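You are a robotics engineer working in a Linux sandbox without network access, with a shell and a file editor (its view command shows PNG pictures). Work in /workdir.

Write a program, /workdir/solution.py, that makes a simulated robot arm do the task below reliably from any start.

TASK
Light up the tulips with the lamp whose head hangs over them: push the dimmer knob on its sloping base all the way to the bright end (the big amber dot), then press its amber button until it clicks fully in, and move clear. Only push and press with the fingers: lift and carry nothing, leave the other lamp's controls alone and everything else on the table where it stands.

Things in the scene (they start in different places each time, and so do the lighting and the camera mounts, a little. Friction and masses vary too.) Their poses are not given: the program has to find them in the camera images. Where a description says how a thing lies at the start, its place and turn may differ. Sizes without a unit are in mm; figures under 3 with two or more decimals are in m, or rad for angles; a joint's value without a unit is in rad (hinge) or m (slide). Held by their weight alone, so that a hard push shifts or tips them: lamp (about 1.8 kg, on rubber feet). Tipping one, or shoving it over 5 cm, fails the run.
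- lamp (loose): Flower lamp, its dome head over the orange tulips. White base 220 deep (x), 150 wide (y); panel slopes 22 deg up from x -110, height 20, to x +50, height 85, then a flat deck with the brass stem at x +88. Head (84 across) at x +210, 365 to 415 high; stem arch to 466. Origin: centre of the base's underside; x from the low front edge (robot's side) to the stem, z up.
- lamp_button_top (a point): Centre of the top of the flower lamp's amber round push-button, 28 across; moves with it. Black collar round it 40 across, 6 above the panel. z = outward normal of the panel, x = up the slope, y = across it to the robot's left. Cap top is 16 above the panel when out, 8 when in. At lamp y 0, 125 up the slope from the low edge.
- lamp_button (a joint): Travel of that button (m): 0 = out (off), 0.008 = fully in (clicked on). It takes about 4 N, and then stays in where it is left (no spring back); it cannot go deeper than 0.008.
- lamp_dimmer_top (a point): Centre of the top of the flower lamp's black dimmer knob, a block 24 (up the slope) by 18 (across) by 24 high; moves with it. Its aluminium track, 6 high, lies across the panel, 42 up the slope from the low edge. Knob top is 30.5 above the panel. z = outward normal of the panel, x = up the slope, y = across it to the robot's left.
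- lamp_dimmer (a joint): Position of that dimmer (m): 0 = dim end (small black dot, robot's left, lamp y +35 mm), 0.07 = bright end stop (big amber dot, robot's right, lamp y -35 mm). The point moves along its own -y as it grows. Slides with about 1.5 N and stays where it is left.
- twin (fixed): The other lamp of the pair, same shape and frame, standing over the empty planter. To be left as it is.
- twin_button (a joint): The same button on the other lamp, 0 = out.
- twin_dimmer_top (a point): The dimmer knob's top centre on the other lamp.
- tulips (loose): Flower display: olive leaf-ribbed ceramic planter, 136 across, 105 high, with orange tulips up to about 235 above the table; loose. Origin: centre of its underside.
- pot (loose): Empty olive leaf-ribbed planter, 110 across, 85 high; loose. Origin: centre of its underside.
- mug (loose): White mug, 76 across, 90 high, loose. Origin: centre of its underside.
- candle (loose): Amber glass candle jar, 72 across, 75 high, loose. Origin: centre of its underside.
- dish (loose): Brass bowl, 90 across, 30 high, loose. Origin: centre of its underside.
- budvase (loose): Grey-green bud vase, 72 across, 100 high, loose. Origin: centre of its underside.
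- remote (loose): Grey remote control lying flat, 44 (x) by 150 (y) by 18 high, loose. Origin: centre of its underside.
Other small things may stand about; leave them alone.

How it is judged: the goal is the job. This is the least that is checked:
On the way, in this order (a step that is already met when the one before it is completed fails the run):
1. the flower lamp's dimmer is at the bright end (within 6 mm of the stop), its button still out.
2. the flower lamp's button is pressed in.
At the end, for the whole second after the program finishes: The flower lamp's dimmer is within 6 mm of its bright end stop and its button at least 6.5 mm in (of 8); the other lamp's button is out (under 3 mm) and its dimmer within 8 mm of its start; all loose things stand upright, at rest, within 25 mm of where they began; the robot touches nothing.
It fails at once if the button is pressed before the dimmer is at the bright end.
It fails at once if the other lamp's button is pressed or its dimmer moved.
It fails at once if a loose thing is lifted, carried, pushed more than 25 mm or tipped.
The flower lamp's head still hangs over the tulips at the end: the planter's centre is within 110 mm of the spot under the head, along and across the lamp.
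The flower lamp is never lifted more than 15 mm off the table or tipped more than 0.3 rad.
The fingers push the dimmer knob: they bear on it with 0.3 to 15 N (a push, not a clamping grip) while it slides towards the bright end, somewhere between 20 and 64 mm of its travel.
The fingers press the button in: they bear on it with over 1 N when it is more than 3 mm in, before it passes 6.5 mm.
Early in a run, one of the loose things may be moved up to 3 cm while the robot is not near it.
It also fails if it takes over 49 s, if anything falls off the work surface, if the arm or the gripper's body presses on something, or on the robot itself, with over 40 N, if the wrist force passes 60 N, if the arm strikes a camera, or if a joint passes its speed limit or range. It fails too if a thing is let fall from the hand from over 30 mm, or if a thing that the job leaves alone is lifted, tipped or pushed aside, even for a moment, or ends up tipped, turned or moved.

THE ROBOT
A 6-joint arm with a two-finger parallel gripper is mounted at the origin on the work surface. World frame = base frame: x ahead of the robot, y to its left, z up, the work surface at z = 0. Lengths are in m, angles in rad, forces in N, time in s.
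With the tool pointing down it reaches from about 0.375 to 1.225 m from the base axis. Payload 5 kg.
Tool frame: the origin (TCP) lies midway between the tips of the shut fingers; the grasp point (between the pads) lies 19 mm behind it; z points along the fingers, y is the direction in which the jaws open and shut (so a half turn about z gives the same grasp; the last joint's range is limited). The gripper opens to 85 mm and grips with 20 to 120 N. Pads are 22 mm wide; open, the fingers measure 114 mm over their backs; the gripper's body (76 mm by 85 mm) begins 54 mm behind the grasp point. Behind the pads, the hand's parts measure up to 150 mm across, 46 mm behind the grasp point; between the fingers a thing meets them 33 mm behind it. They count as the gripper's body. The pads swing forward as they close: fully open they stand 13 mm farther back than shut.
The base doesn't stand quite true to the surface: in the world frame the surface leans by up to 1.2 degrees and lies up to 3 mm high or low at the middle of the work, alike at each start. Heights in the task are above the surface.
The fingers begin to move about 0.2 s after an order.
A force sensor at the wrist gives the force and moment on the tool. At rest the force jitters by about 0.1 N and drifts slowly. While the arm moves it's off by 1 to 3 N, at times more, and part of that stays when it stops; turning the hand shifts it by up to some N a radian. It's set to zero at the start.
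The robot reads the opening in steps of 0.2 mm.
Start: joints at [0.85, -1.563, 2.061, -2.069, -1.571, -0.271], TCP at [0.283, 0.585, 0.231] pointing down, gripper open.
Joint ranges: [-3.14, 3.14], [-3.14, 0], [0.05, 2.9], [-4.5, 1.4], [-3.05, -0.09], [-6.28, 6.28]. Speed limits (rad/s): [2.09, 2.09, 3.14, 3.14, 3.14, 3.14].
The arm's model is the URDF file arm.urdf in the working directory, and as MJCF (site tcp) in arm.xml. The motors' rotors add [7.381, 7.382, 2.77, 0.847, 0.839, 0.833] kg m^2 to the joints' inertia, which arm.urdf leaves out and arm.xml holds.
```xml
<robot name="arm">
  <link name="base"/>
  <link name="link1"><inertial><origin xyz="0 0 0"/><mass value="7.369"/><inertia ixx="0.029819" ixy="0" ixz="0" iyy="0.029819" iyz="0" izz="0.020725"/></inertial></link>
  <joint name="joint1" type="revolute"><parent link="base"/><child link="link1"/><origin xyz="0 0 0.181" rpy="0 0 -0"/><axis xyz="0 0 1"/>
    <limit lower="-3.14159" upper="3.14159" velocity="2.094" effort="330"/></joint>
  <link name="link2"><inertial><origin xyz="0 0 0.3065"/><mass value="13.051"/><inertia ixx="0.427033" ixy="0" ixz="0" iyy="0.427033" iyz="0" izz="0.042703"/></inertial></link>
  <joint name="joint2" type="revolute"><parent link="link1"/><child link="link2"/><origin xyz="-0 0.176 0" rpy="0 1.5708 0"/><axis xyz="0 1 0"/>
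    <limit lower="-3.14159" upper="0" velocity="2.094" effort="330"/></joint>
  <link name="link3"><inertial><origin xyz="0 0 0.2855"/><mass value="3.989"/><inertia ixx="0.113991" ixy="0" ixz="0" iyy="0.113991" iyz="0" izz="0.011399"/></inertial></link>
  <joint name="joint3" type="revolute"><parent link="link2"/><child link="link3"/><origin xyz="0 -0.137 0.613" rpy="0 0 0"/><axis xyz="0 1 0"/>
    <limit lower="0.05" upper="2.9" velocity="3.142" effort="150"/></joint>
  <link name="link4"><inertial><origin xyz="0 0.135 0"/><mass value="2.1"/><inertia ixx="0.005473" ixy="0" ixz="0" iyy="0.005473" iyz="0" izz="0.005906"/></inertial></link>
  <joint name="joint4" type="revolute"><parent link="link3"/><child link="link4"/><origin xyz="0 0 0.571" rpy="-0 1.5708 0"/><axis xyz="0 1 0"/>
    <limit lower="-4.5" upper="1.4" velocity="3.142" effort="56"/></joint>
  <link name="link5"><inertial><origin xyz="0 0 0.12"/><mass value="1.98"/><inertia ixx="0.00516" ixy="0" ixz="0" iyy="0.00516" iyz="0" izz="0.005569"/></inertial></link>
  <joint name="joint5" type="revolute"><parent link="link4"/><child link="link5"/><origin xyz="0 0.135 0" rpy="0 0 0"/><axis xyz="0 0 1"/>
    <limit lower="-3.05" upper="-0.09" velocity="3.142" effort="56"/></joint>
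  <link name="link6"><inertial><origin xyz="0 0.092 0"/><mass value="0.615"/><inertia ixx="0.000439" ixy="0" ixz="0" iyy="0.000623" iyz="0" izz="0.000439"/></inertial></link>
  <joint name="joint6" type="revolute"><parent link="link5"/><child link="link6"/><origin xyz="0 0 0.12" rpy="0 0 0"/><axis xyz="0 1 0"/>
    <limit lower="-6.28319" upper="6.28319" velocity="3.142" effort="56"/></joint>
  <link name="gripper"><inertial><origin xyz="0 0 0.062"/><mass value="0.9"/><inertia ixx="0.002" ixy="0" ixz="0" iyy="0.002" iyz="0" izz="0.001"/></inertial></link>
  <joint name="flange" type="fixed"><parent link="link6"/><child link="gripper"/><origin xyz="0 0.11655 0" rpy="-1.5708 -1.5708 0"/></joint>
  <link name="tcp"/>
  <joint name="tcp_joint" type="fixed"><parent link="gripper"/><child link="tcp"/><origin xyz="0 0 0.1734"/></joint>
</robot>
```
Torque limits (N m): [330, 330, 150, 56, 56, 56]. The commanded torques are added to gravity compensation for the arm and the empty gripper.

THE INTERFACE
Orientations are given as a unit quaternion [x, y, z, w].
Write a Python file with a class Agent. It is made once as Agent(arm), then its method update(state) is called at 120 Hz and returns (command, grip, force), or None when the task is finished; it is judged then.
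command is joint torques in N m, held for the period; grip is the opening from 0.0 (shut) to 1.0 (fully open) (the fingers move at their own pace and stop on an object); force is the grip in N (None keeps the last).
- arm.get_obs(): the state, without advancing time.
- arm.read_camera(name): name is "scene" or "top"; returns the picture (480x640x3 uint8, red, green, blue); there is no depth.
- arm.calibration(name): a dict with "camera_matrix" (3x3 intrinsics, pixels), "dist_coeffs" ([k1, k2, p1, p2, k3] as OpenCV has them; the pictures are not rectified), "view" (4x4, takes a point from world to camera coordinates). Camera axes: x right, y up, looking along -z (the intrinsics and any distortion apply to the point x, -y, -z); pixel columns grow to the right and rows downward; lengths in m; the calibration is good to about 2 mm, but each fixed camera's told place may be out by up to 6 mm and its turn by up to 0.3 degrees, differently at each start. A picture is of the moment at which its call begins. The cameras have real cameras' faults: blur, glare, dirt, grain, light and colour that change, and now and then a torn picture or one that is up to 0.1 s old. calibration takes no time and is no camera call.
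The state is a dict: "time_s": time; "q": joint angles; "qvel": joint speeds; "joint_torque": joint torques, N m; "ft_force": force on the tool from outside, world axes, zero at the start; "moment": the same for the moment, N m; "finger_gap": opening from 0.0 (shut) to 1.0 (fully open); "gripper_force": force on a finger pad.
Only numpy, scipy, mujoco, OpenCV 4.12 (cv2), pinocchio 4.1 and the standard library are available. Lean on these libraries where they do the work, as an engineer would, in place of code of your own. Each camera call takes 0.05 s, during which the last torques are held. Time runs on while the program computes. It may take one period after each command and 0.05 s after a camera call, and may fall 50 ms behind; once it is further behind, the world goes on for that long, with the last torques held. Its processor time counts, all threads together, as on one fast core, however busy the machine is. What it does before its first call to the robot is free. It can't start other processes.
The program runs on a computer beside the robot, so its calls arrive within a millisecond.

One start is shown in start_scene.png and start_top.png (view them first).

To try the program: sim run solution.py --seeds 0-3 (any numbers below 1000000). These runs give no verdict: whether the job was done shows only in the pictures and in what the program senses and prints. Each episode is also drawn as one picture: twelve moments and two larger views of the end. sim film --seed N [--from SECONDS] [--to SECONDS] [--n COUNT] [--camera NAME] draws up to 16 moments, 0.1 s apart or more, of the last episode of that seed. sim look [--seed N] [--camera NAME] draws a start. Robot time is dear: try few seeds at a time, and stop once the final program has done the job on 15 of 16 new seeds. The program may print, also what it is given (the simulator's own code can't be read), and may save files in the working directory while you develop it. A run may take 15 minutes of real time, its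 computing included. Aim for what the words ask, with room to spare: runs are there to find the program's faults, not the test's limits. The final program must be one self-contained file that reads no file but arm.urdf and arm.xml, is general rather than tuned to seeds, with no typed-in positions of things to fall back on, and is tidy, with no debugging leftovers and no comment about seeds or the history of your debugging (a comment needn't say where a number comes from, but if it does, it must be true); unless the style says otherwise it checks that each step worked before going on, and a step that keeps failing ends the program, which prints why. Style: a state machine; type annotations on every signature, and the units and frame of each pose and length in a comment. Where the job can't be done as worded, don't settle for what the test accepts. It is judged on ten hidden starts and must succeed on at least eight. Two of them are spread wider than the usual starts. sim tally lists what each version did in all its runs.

View /workdir/start_scene.png

View /workdir/start_top.png

```bash
cd /workdir; ls -la; cat arm.xml; sim --help; nproc; which python python3
```

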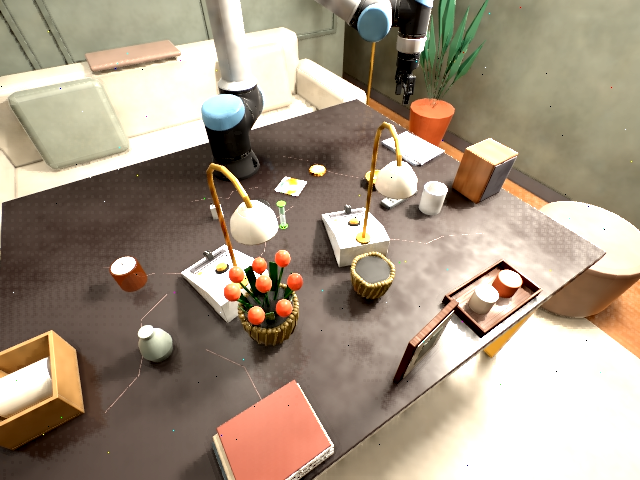

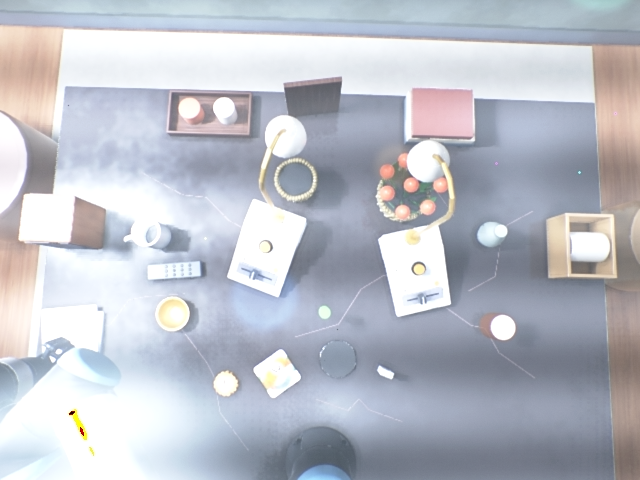

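```text
total 692
drwxr-xr-x  3 agent agent   4096 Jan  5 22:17 .
drwxr-xr-x 23 root  root    4096 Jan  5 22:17 ..
-rw-r--r--  1 agent agent   2861 Jan  1  1970 arm.urdf
-rw-r--r--  1 agent agent   1916 Jan  1  1970 arm.xml
drwxr-xr-x  2 agent agent   4096 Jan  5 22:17 pics
-rw-r--r--  1 agent agent 362436 Jan  1  1970 start_scene.png
-rw-r--r--  1 agent agent 321044 Jan  1  1970 start_top.png
<mujoco model="arm">
  <compiler angle="radian" eulerseq="XYZ"/>
  <worldbody>
    <body name="link1" pos="0 0 0.181" euler="0 0 -0">
      <joint name="joint1" axis="0 0 1" range="-3.14159 3.14159" armature="7.38"/>
      <inertial pos="0 0 0" mass="7.369" fullinertia="0.029819 0.029819 0.020725 0 0 0"/>
      <body name="link2" pos="-0 0.176 0" euler="0 1.5708 0">
        <joint name="joint2" axis="0 1 0" range="-3.14159 0" armature="7.38"/>
        <inertial pos="0 0 0.3065" mass="13.051" fullinertia="0.427033 0.427033 0.042703 0 0 0"/>
        <body name="link3" pos="0 -0.137 0.613" euler="0 0 0">
          <joint name="joint3" axis="0 1 0" range="0.05 2.9" armature="2.77"/>
          <inertial pos="0 0 0.2855" mass="3.989" fullinertia="0.113991 0.113991 0.011399 0 0 0"/>
          <body name="link4" pos="0 0 0.571" euler="-0 1.5708 0">
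            <joint name="joint4" axis="0 1 0" range="-4.5 1.4" armature="0.847"/>
            <inertial pos="0 0.135 0" mass="2.1" fullinertia="0.005473 0.005473 0.005906 0 0 0"/>
            <body name="link5" pos="0 0.135 0" euler="0 0 0">
              <joint name="joint5" axis="0 0 1" range="-3.05 -0.09" armature="0.839"/>
              <inertial pos="0 0 0.12" mass="1.98" fullinertia="0.00516 0.00516 0.005569 0 0 0"/>
              <body name="link6" pos="0 0 0.12" euler="0 0 0">
                <joint name="joint6" axis="0 1 0" range="-6.28319 6.28319" armature="0.833"/>
                <inertial pos="0 0.092 0" mass="0.615" fullinertia="0.000439 0.000623 0.000439 0 0 0"/>
                <body name="gripper" pos="0 0.11655 0" euler="-1.5708 -1.5708 0">
                  <inertial pos="0 0 0.062" mass="0.9" diaginertia="0.002 0.002 0.001"/>
                  <site name="tcp" pos="0 0 0.1734"/>
                </body>
              </body>
            </body>
          </body>
        </body>
      </body>
    </body>
  </worldbody>
</mujoco>usage: sim [-h] {run,look,film,tally} ...

positional arguments:
  {run,look,film,tally}

options:
  -h, --help            show this help message and exit
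4
/bin/python
/bin/python3
```

```bash
cd /workdir; for c in run look film tally; do sim $c --help; done; mkdir -p data; cat > grab.py <<'E'
import numpy as np, pickle, time, os
class Agent:
    def __init__(s, arm):
        s.arm=arm
    def update(s, st):
        d={'cal':{n:s.arm.calibration(n) for n in('top','scene')},'top':[],'scene':[]}
        for i in range(3):
            for n in ('top','scene'): d[n].append(s.arm.read_camera(n))
        k=len(os.listdir('/workdir/data'))
        name='/workdir/data/g_%d.pkl'%(abs(int(np.array(d['cal']['top']['view'])[0,3]*1e9)))
        pickle.dump(d,open(name,'wb'))
        print(name,d['cal'],st, s.arm.get_obs())
        return None
E
time sim run grab.py --seeds 0-1; ls pics data
```

```text
usage: sim run [-h] [--seeds SEEDS] [--film] program

positional arguments:
  program

options:
  -h, --help     show this help message and exit
  --seeds SEEDS
  --film
usage: sim look [-h] [--seed SEED] [--camera CAMERA]

options:
  -h, --help       show this help message and exit
  --seed SEED
  --camera CAMERA
usage: sim film [-h] [--seed SEED] [--from START] [--to STOP] [--n N]
                [--camera CAMERA]

options:
  -h, --help       show this help message and exit
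  --seed SEED
  --from START
  --to STOP
  --n N
  --camera CAMERA
usage: sim tally [-h] [program]

positional arguments:
  program

options:
  -h, --help  show this help message and exit
seed 0: ran (1.6 s)
  peaks (forces smoothed over 0.04 s; joint_speed as a share of its limit): {'wrist_N': 0.41, 'joint_speed': 0.0}
  printed:
    /workdir/data/g_12982050.pkl {'top': {'camera_matrix': array([[433.96,   0.  , 319.92],
           [  0.  , 433.46, 238.35],
           [  0.  ,   0.  ,   1.  ]]), 'dist_coeffs': array([-0.05389,  0.05909, -0.00084,  0.00067, -0.01916]), 'view': array([[-0.00725727, -0.99994553,  0.00750062,  0.01298205],
           [ 0.99520976, -0.0064912 ,  0.09754692, -0.59428132],
           [-0.09749292,  0.00817262,  0.99520266, -1.16525921],
           [ 0.        ,  0.        ,  0.        ,  1.        ]])}, 'scene': {'camera_matrix': array([[332.17777778,   0.        , 319.5       ],
           [  0.        , 332.17777778, 239.5       ],
           [  0.        ,   0.        ,   1.        ]]), 'dist_coeffs': array([ 0.001 , -0.0002,  0.    ,  0.    ,  0.    ]), 'view': array([[ 0.54732546,  0.83685021, -0.01079642, -0.33494038],
           [-0.61005304,  0.40775819,  0.67938836,  0.29432553],
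           [ 0.57294862, -0.36526016,  0.73369946, -1.33896801],
           [ 0.        ,  0.        ,  0.        ,  1.        ]])}} {'time_s': 0.0, 'q': array([ 0.84998803, -1.5629377 ,  2.06208411, -2.06850963, -1.57079867,
           -0.27105231]), 'qvel': array([ 1.28559024e-03, -7.44057287e-04, -2.59137982e-03, -1.07579827e-03,
           -2.13810019e-03, -8.44967143e-05]), 'joint_torque': array([-8.94714333e-01, -4.10317004e+01, -4.17703136e+01, -4.15319933e+00,
           -2.12687877e-02,  4.31701939e-03]), 'ft_force': array([0., 0., 0.]), 'moment': array([-4.27878660e-05, -6.02038944e-04,  3.64179618e-04]), 'gripper_force': 0.0, 'finger_gap': 1.0011709601873537} {'time_s': 0.3, 'q': array([ 0.8500127 , -1.56292237,  2.06200453, -2.06851875, -1.57079318,
           -0.2709901 ]), 'qvel': array([-1.04016044e-03,  1.36308759e-03, -8.35083159e-04,  9.35290644e-05,
            7.38896615e-05,  1.66739962e-04]), 'joint_torque': array([-8.89975108e-01, -4.10593612e+01, -4.17636335e+01, -4.15005686e+00,
           -3.68213383e-02,  7.98590646e-03]), 'ft_force': array([-0.0610245 , -0.00387528,  0.01223689]), 'moment': array([ 0.00156194, -0.00323605,  0.00905292]), 'gripper_force': 0.0, 'finger_gap': 1.0011709601873537}
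seed 1: ran (1.6 s)
  peaks (forces smoothed over 0.04 s; joint_speed as a share of its limit): {'wrist_N': 0.41, 'joint_speed': 0.0}
  printed:
    /workdir/data/g_35454731.pkl {'top': {'camera_matrix': array([[433.96,   0.  , 319.92],
           [  0.  , 433.46, 238.35],
           [  0.  ,   0.  ,   1.  ]]), 'dist_coeffs': array([-0.05389,  0.05909, -0.00084,  0.00067, -0.01916]), 'view': array([[-0.02005357, -0.99979575,  0.00251377,  0.03545473],
           [ 0.99408929, -0.01967067,  0.10676869, -0.58974618],
           [-0.10669743,  0.00464   ,  0.99428071, -1.18272473],
           [ 0.        ,  0.        ,  0.        ,  1.        ]])}, 'scene': {'camera_matrix': array([[332.17777778,   0.        , 319.5       ],
           [  0.        , 332.17777778, 239.5       ],
           [  0.        ,   0.        ,   1.        ]]), 'dist_coeffs': array([ 0.001 , -0.0002,  0.    ,  0.    ,  0.    ]), 'view': array([[ 0.57406984,  0.81877964, -0.00661127, -0.35814292],
           [-0.57688592,  0.41017485,  0.70637046,  0.27378444],
           [ 0.58107353, -0.40169203,  0.70781146, -1.32278746],
           [ 0.        ,  0.        ,  0.        ,  1.        ]])}} {'time_s': 0.0, 'q': array([ 0.85001234, -1.56291542,  2.06205021, -2.06853382, -1.5707918 ,
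           -0.27098802]), 'qvel': array([-0.00048395,  0.00050335, -0.00221397, -0.0001173 ,  0.00278599,
            0.00214826]), 'joint_torque': array([-8.92392105e-01, -4.10457429e+01, -4.17650135e+01, -4.15160900e+00,
           -9.43523119e-03,  1.00058426e-02]), 'ft_force': array([0., 0., 0.]), 'moment': array([0.00697797, 0.00465171, 0.00262938]), 'gripper_force': 0.0, 'finger_gap': 1.0011709601873537} {'time_s': 0.3, 'q': array([ 0.85000028, -1.56290159,  2.06201092, -2.06848388, -1.57080086,
           -0.27102888]), 'qvel': array([-7.28224537e-04, -7.44795232e-05,  2.01827523e-04,  1.01241846e-03,
           -1.41240026e-03, -2.21982626e-03]), 'joint_torque': array([-8.80768954e-01, -4.10583969e+01, -4.17840451e+01, -4.13478077e+00,
           -3.93116725e-02, -3.75951479e-03]), 'ft_force': array([-0.04916846, -0.01128499,  0.03844491]), 'moment': array([ 0.00495614, -0.01218382, -0.00246982]), 'gripper_force': 0.0, 'finger_gap': 1.0011709601873537}
2 run
data:
g_12982050.pkl
g_35454731.pkl

pics:

real	0m5.469s
user	0m0.027s
sys	0m0.009s
```

```bash
cd /workdir; sed -i "s/print(name,d.*/print(name)/" grab.py; mv data/g_12982050.pkl data/s0.pkl; mv data/g_35454731.pkl data/s1.pkl
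cat > grab.sh <<'E'
sim run grab.py --seeds $1 | awk '/^seed/{s=$2; sub(":","",s)} /data\/g_/{system("mv "$1" /workdir/data/s"s".pkl")}'
E
bash grab.sh 2-23; ls data pics
cat > mont.py <<'E'
import pickle,cv2,numpy as np,sys
for cam in('top','scene'):
  for k in range(0,24,6):
    ims=[pickle.load(open(f'data/s{i}.pkl','rb'))[cam][0][...,::-1] for i in range(k,k+6)]
    cv2.imwrite(f'pics/m_{cam}{k}.png',np.vstack([np.hstack(ims[:3]),np.hstack(ims[3:])]))
E
python mont.py
```

View /workdir/pics/m_top0.png

View /workdir/pics/m_top6.png

View /workdir/pics/m_scene0.png

```text
data:
s0.pkl
s1.pkl
s10.pkl
s11.pkl
s12.pkl
s13.pkl
s14.pkl
s15.pkl
s16.pkl
s17.pkl
s18.pkl
s19.pkl
s2.pkl
s20.pkl
s21.pkl
s22.pkl
s23.pkl
s3.pkl
s4.pkl
s5.pkl
s6.pkl
s7.pkl
s8.pkl
s9.pkl

pics:
```

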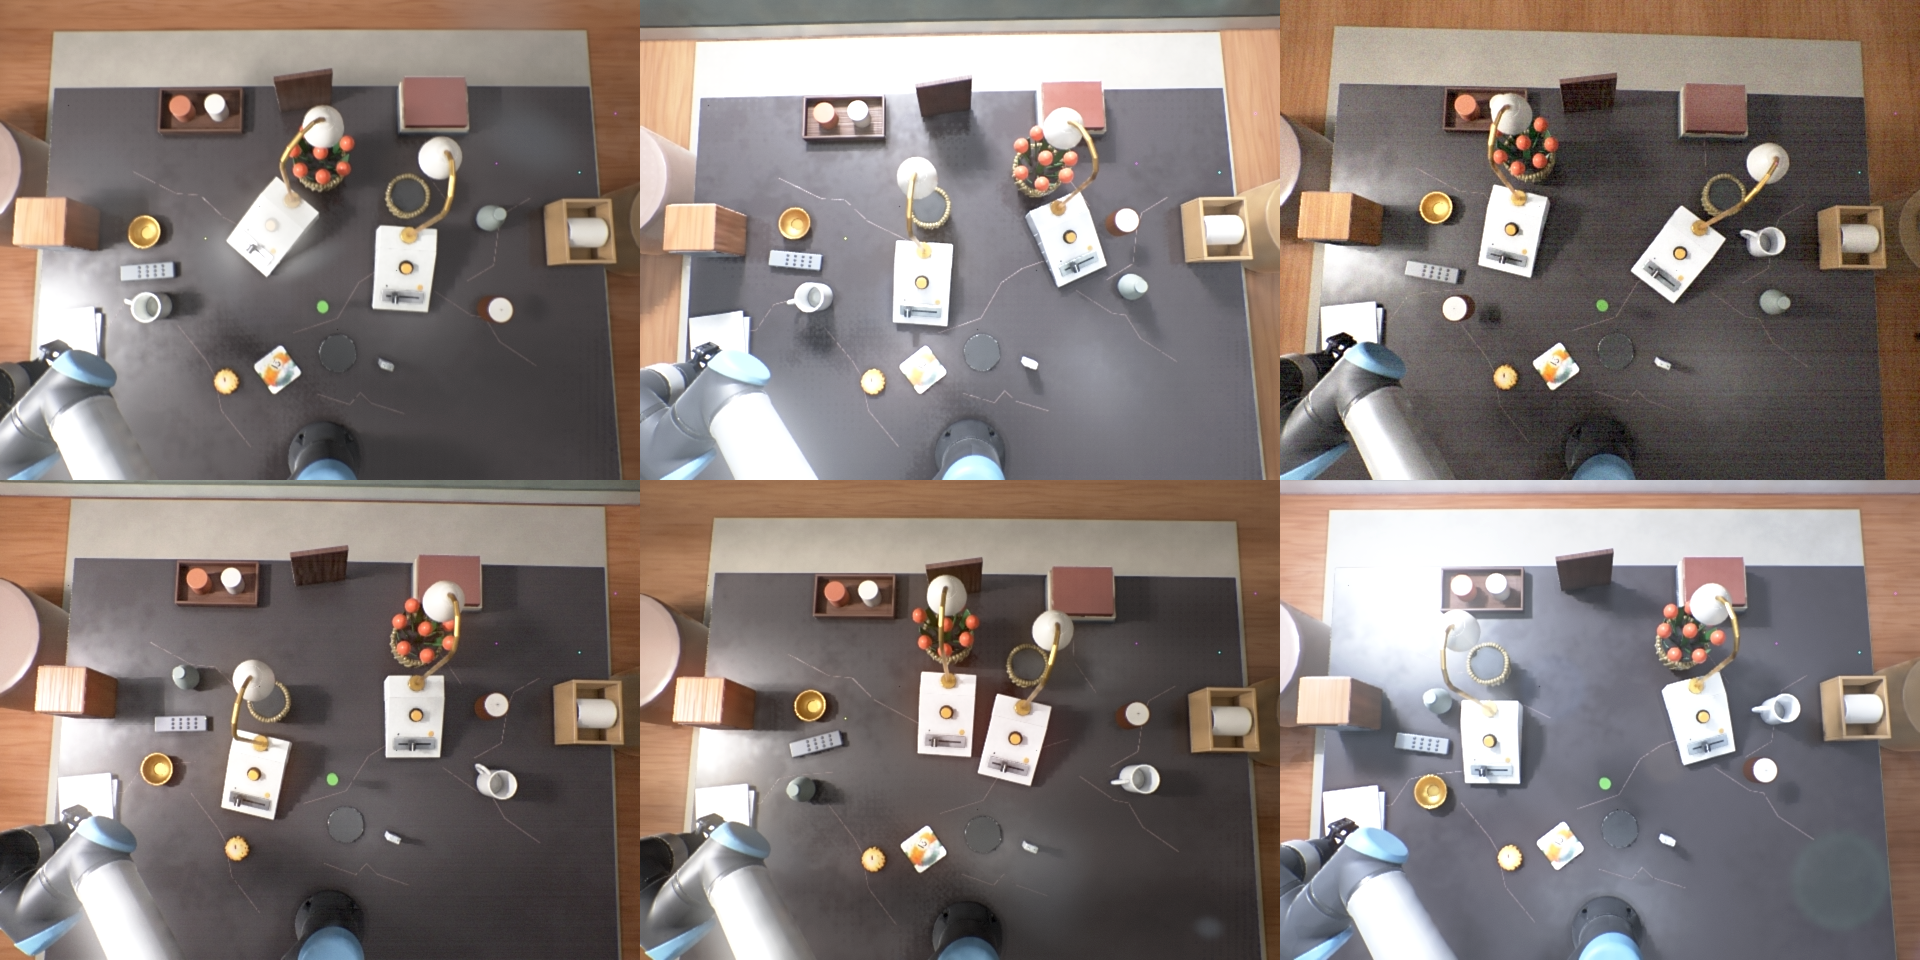

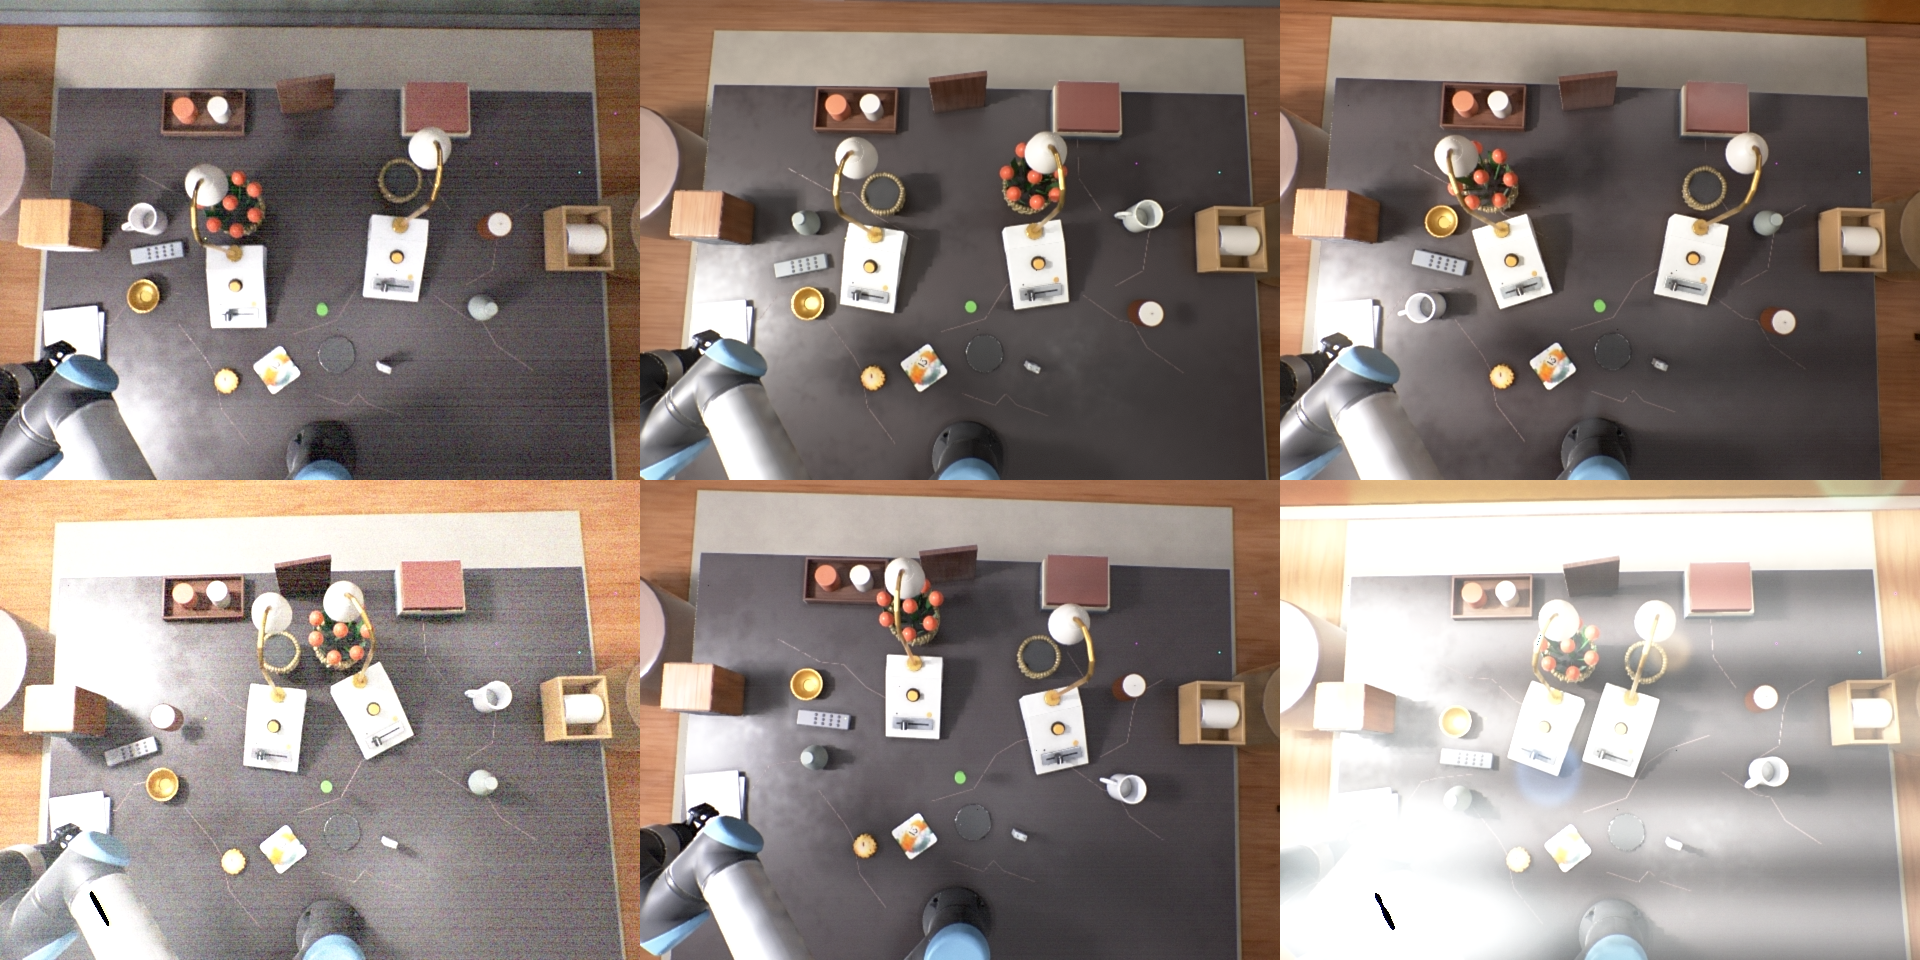

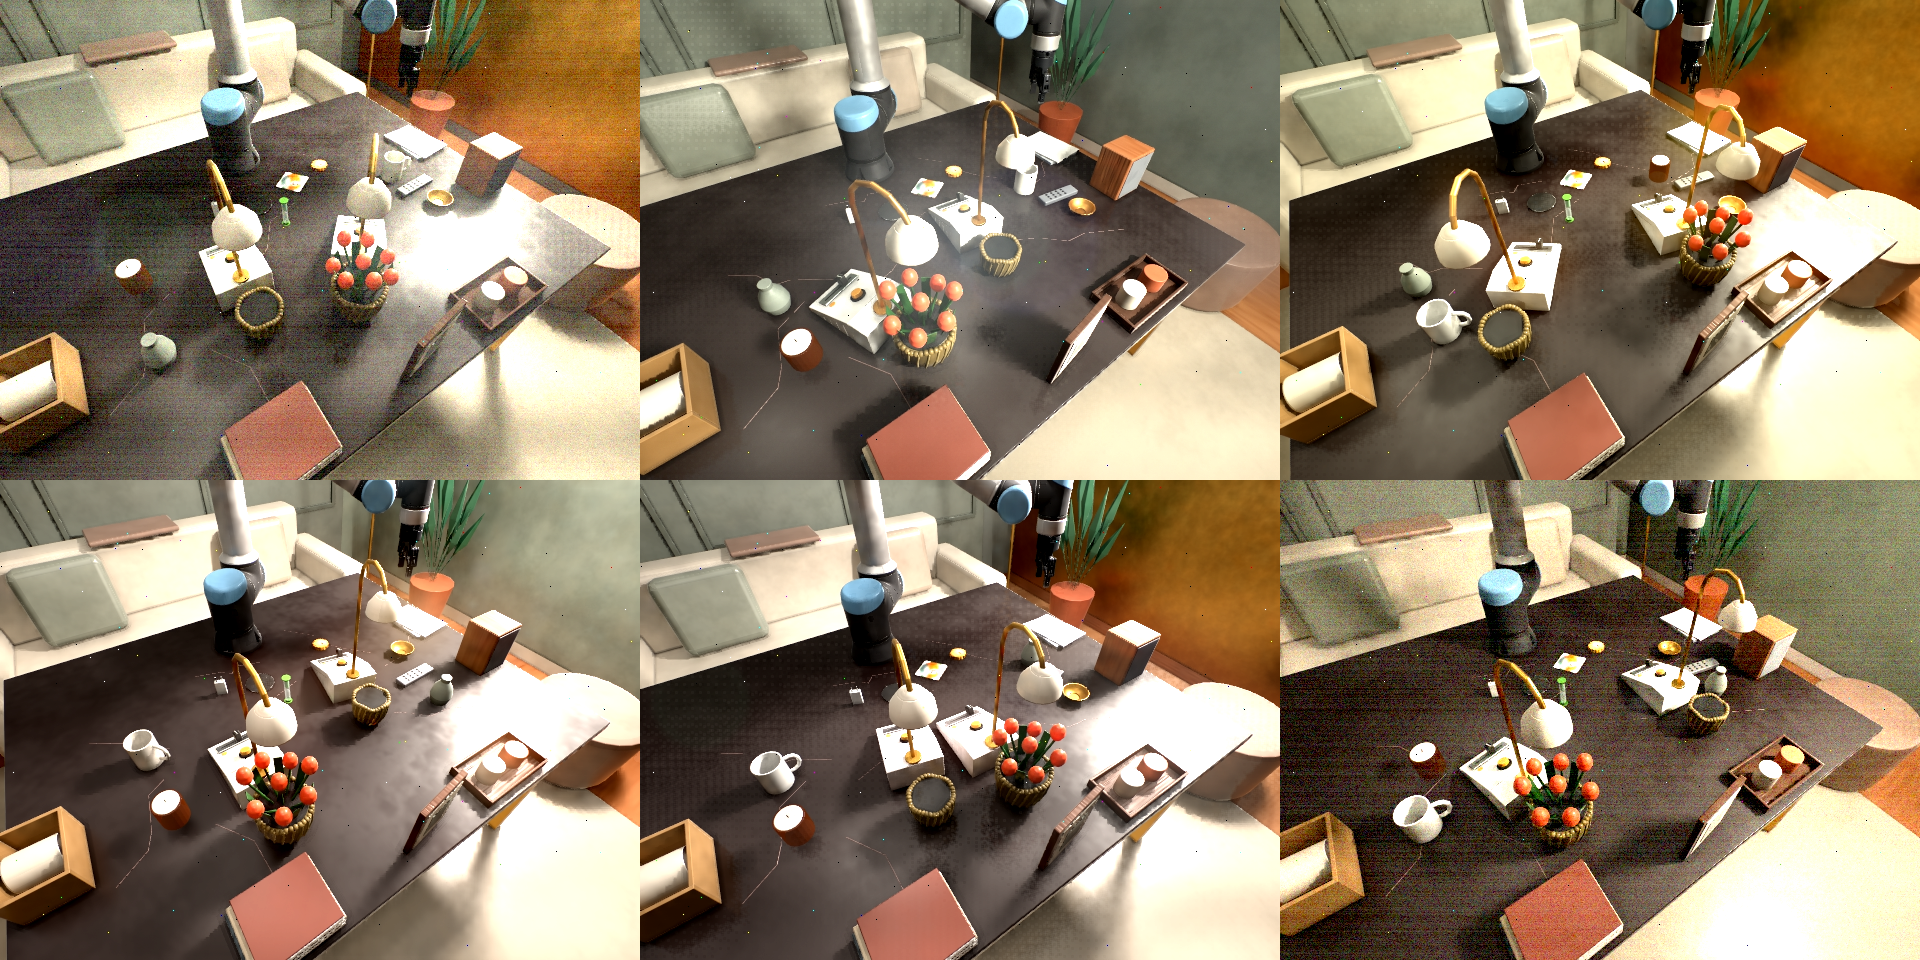

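View /workdir/pics/m_top12.png

View /workdir/pics/m_top18.png

```bash
cd /workdir; cat > z.py <<'E'
import pickle,cv2,numpy as np
o=[]
for s,cam,x,y in[(1,'top',282,283),(3,'top',415,237),(0,'top',272,228),(11,'top',267,248),(7,'top',397,265),(1,'scene',215,305),(2,'scene',245,272),(9,'top',372,230)]:
    d=pickle.load(open(f'data/s{s}.pkl','rb'))
    im=np.mean(d[cam],0).astype(np.uint8)[y-55:y+55,x-55:x+55,::-1]
    o.append(cv2.resize(im,None,fx=4.4,fy=4.4,interpolation=cv2.INTER_CUBIC))
cv2.imwrite('pics/z.png',np.vstack([np.hstack(o[:4]),np.hstack(o[4:])]))
for s in range(6):
    d=pickle.load(open(f'data/s{s}.pkl','rb'))
    print([np.linalg.inv(d['cal'][c]['view'])[:3,3].round(3) for c in('top','scene')],[i.mean().round(1) for i in d['top']])
E
python z.py
```

View /workdir/pics/z.png

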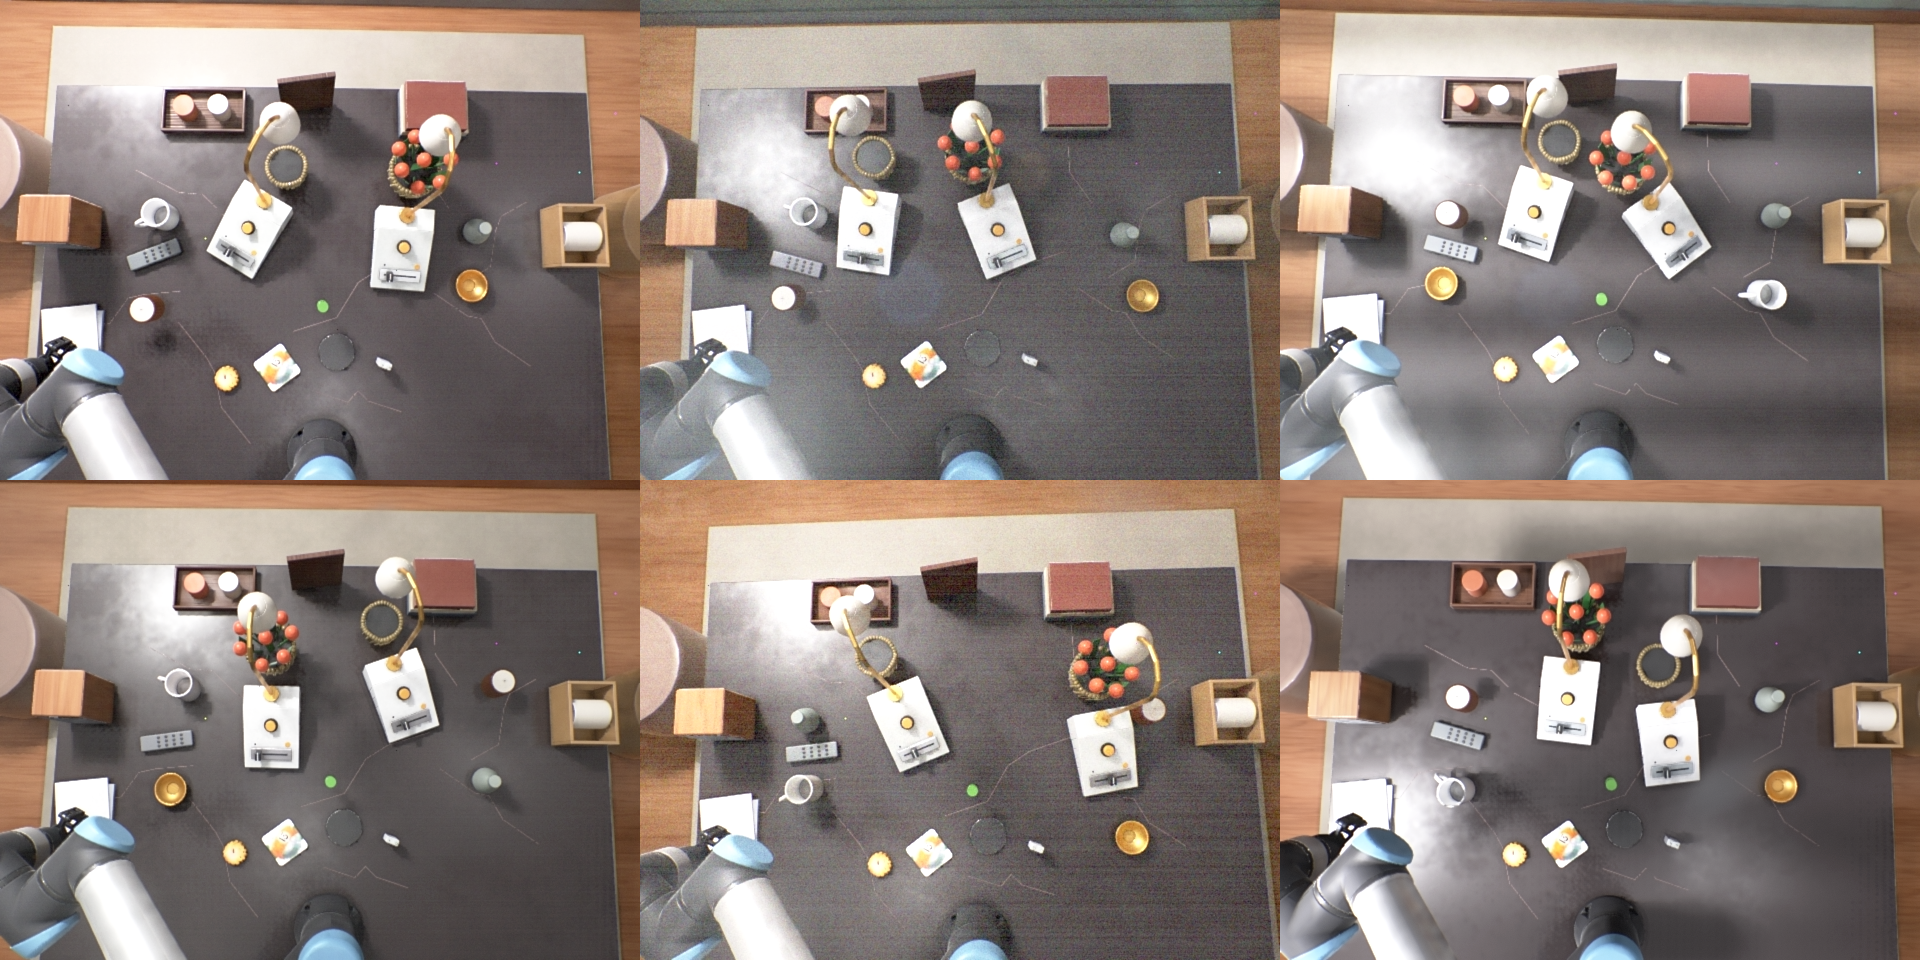

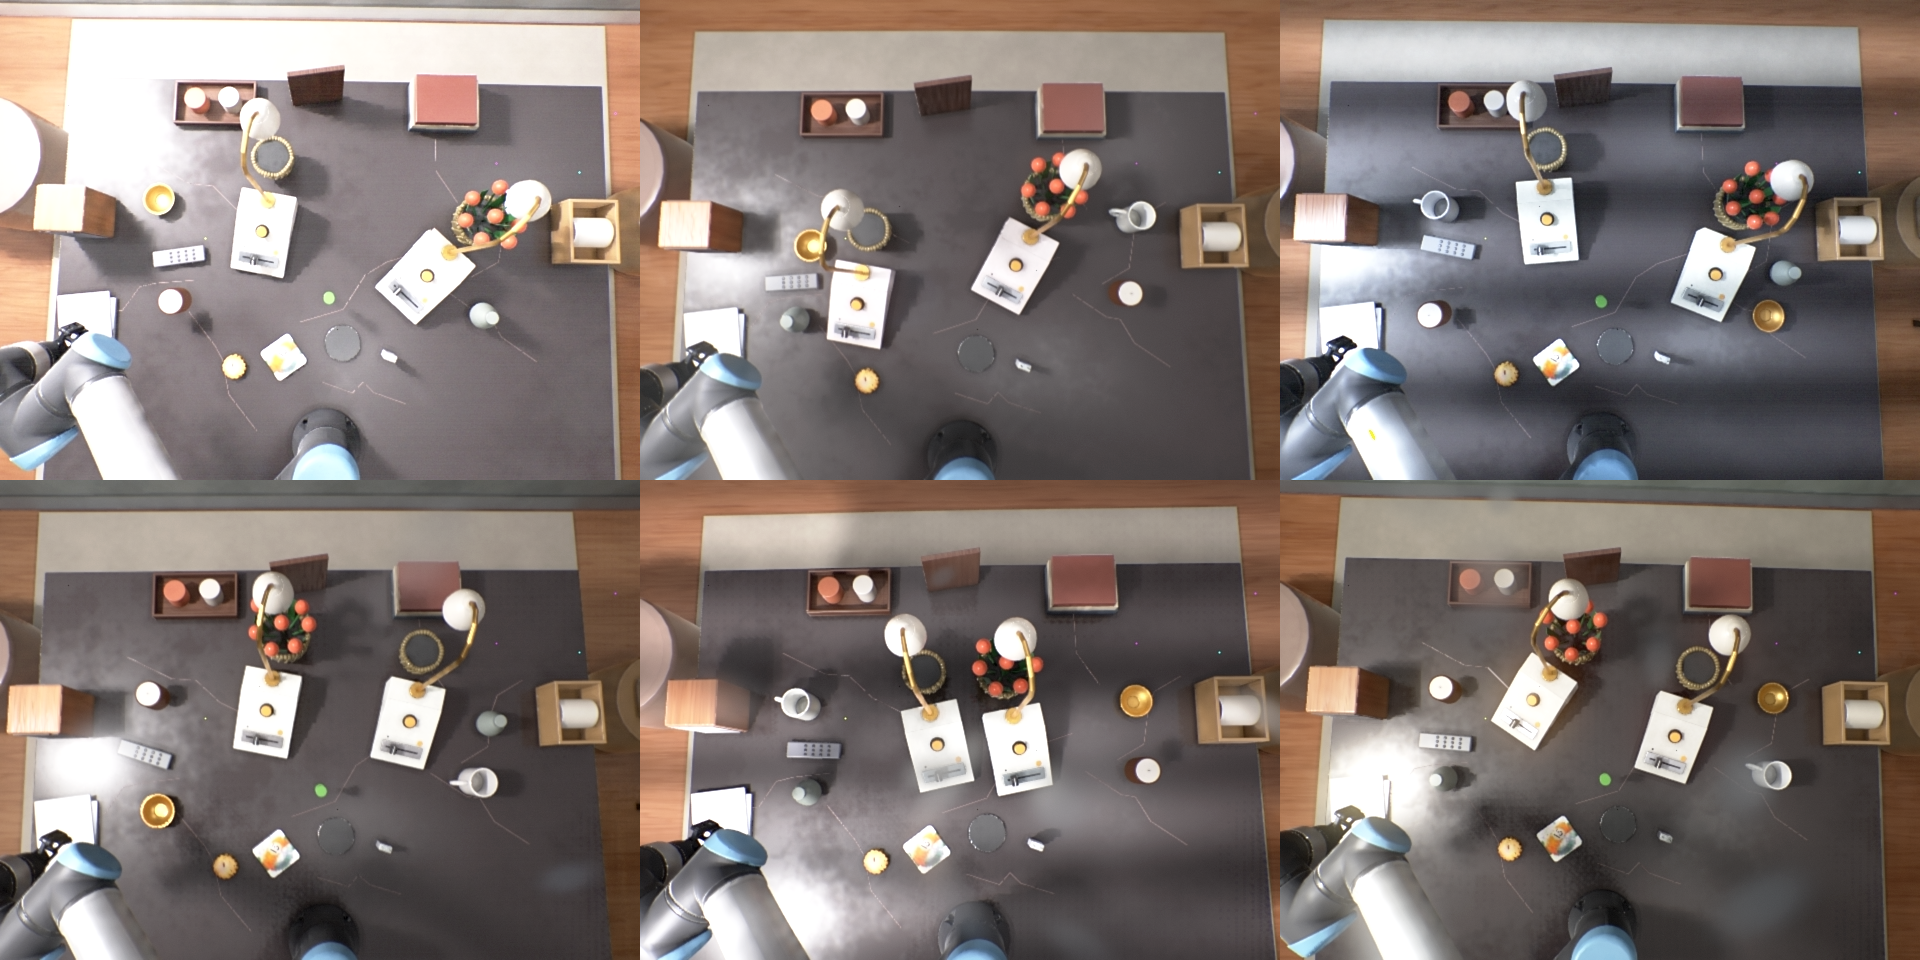

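```text
[array([0.478, 0.019, 1.218]), array([ 1.13 , -0.329,  0.779])] [np.float64(114.2), np.float64(114.2), np.float64(114.2)]
[array([0.461, 0.029, 1.239]), array([ 1.132, -0.35 ,  0.741])] [np.float64(159.6), np.float64(159.7), np.float64(159.6)]
[array([0.472, 0.046, 1.244]), array([ 1.149, -0.323,  0.764])] [np.float64(105.4), np.float64(105.9), np.float64(105.6)]
[array([0.485, 0.03 , 1.245]), array([ 1.148, -0.338,  0.766])] [np.float64(113.9), np.float64(113.8), np.float64(114.0)]
[array([0.462, 0.016, 1.242]), array([ 1.146, -0.313,  0.765])] [np.float64(106.7), np.float64(107.3), np.float64(106.8)]
[array([0.471, 0.041, 1.23 ]), array([ 1.136, -0.341,  0.765])] [np.float64(151.7), np.float64(151.7), np.float64(151.7)]
```

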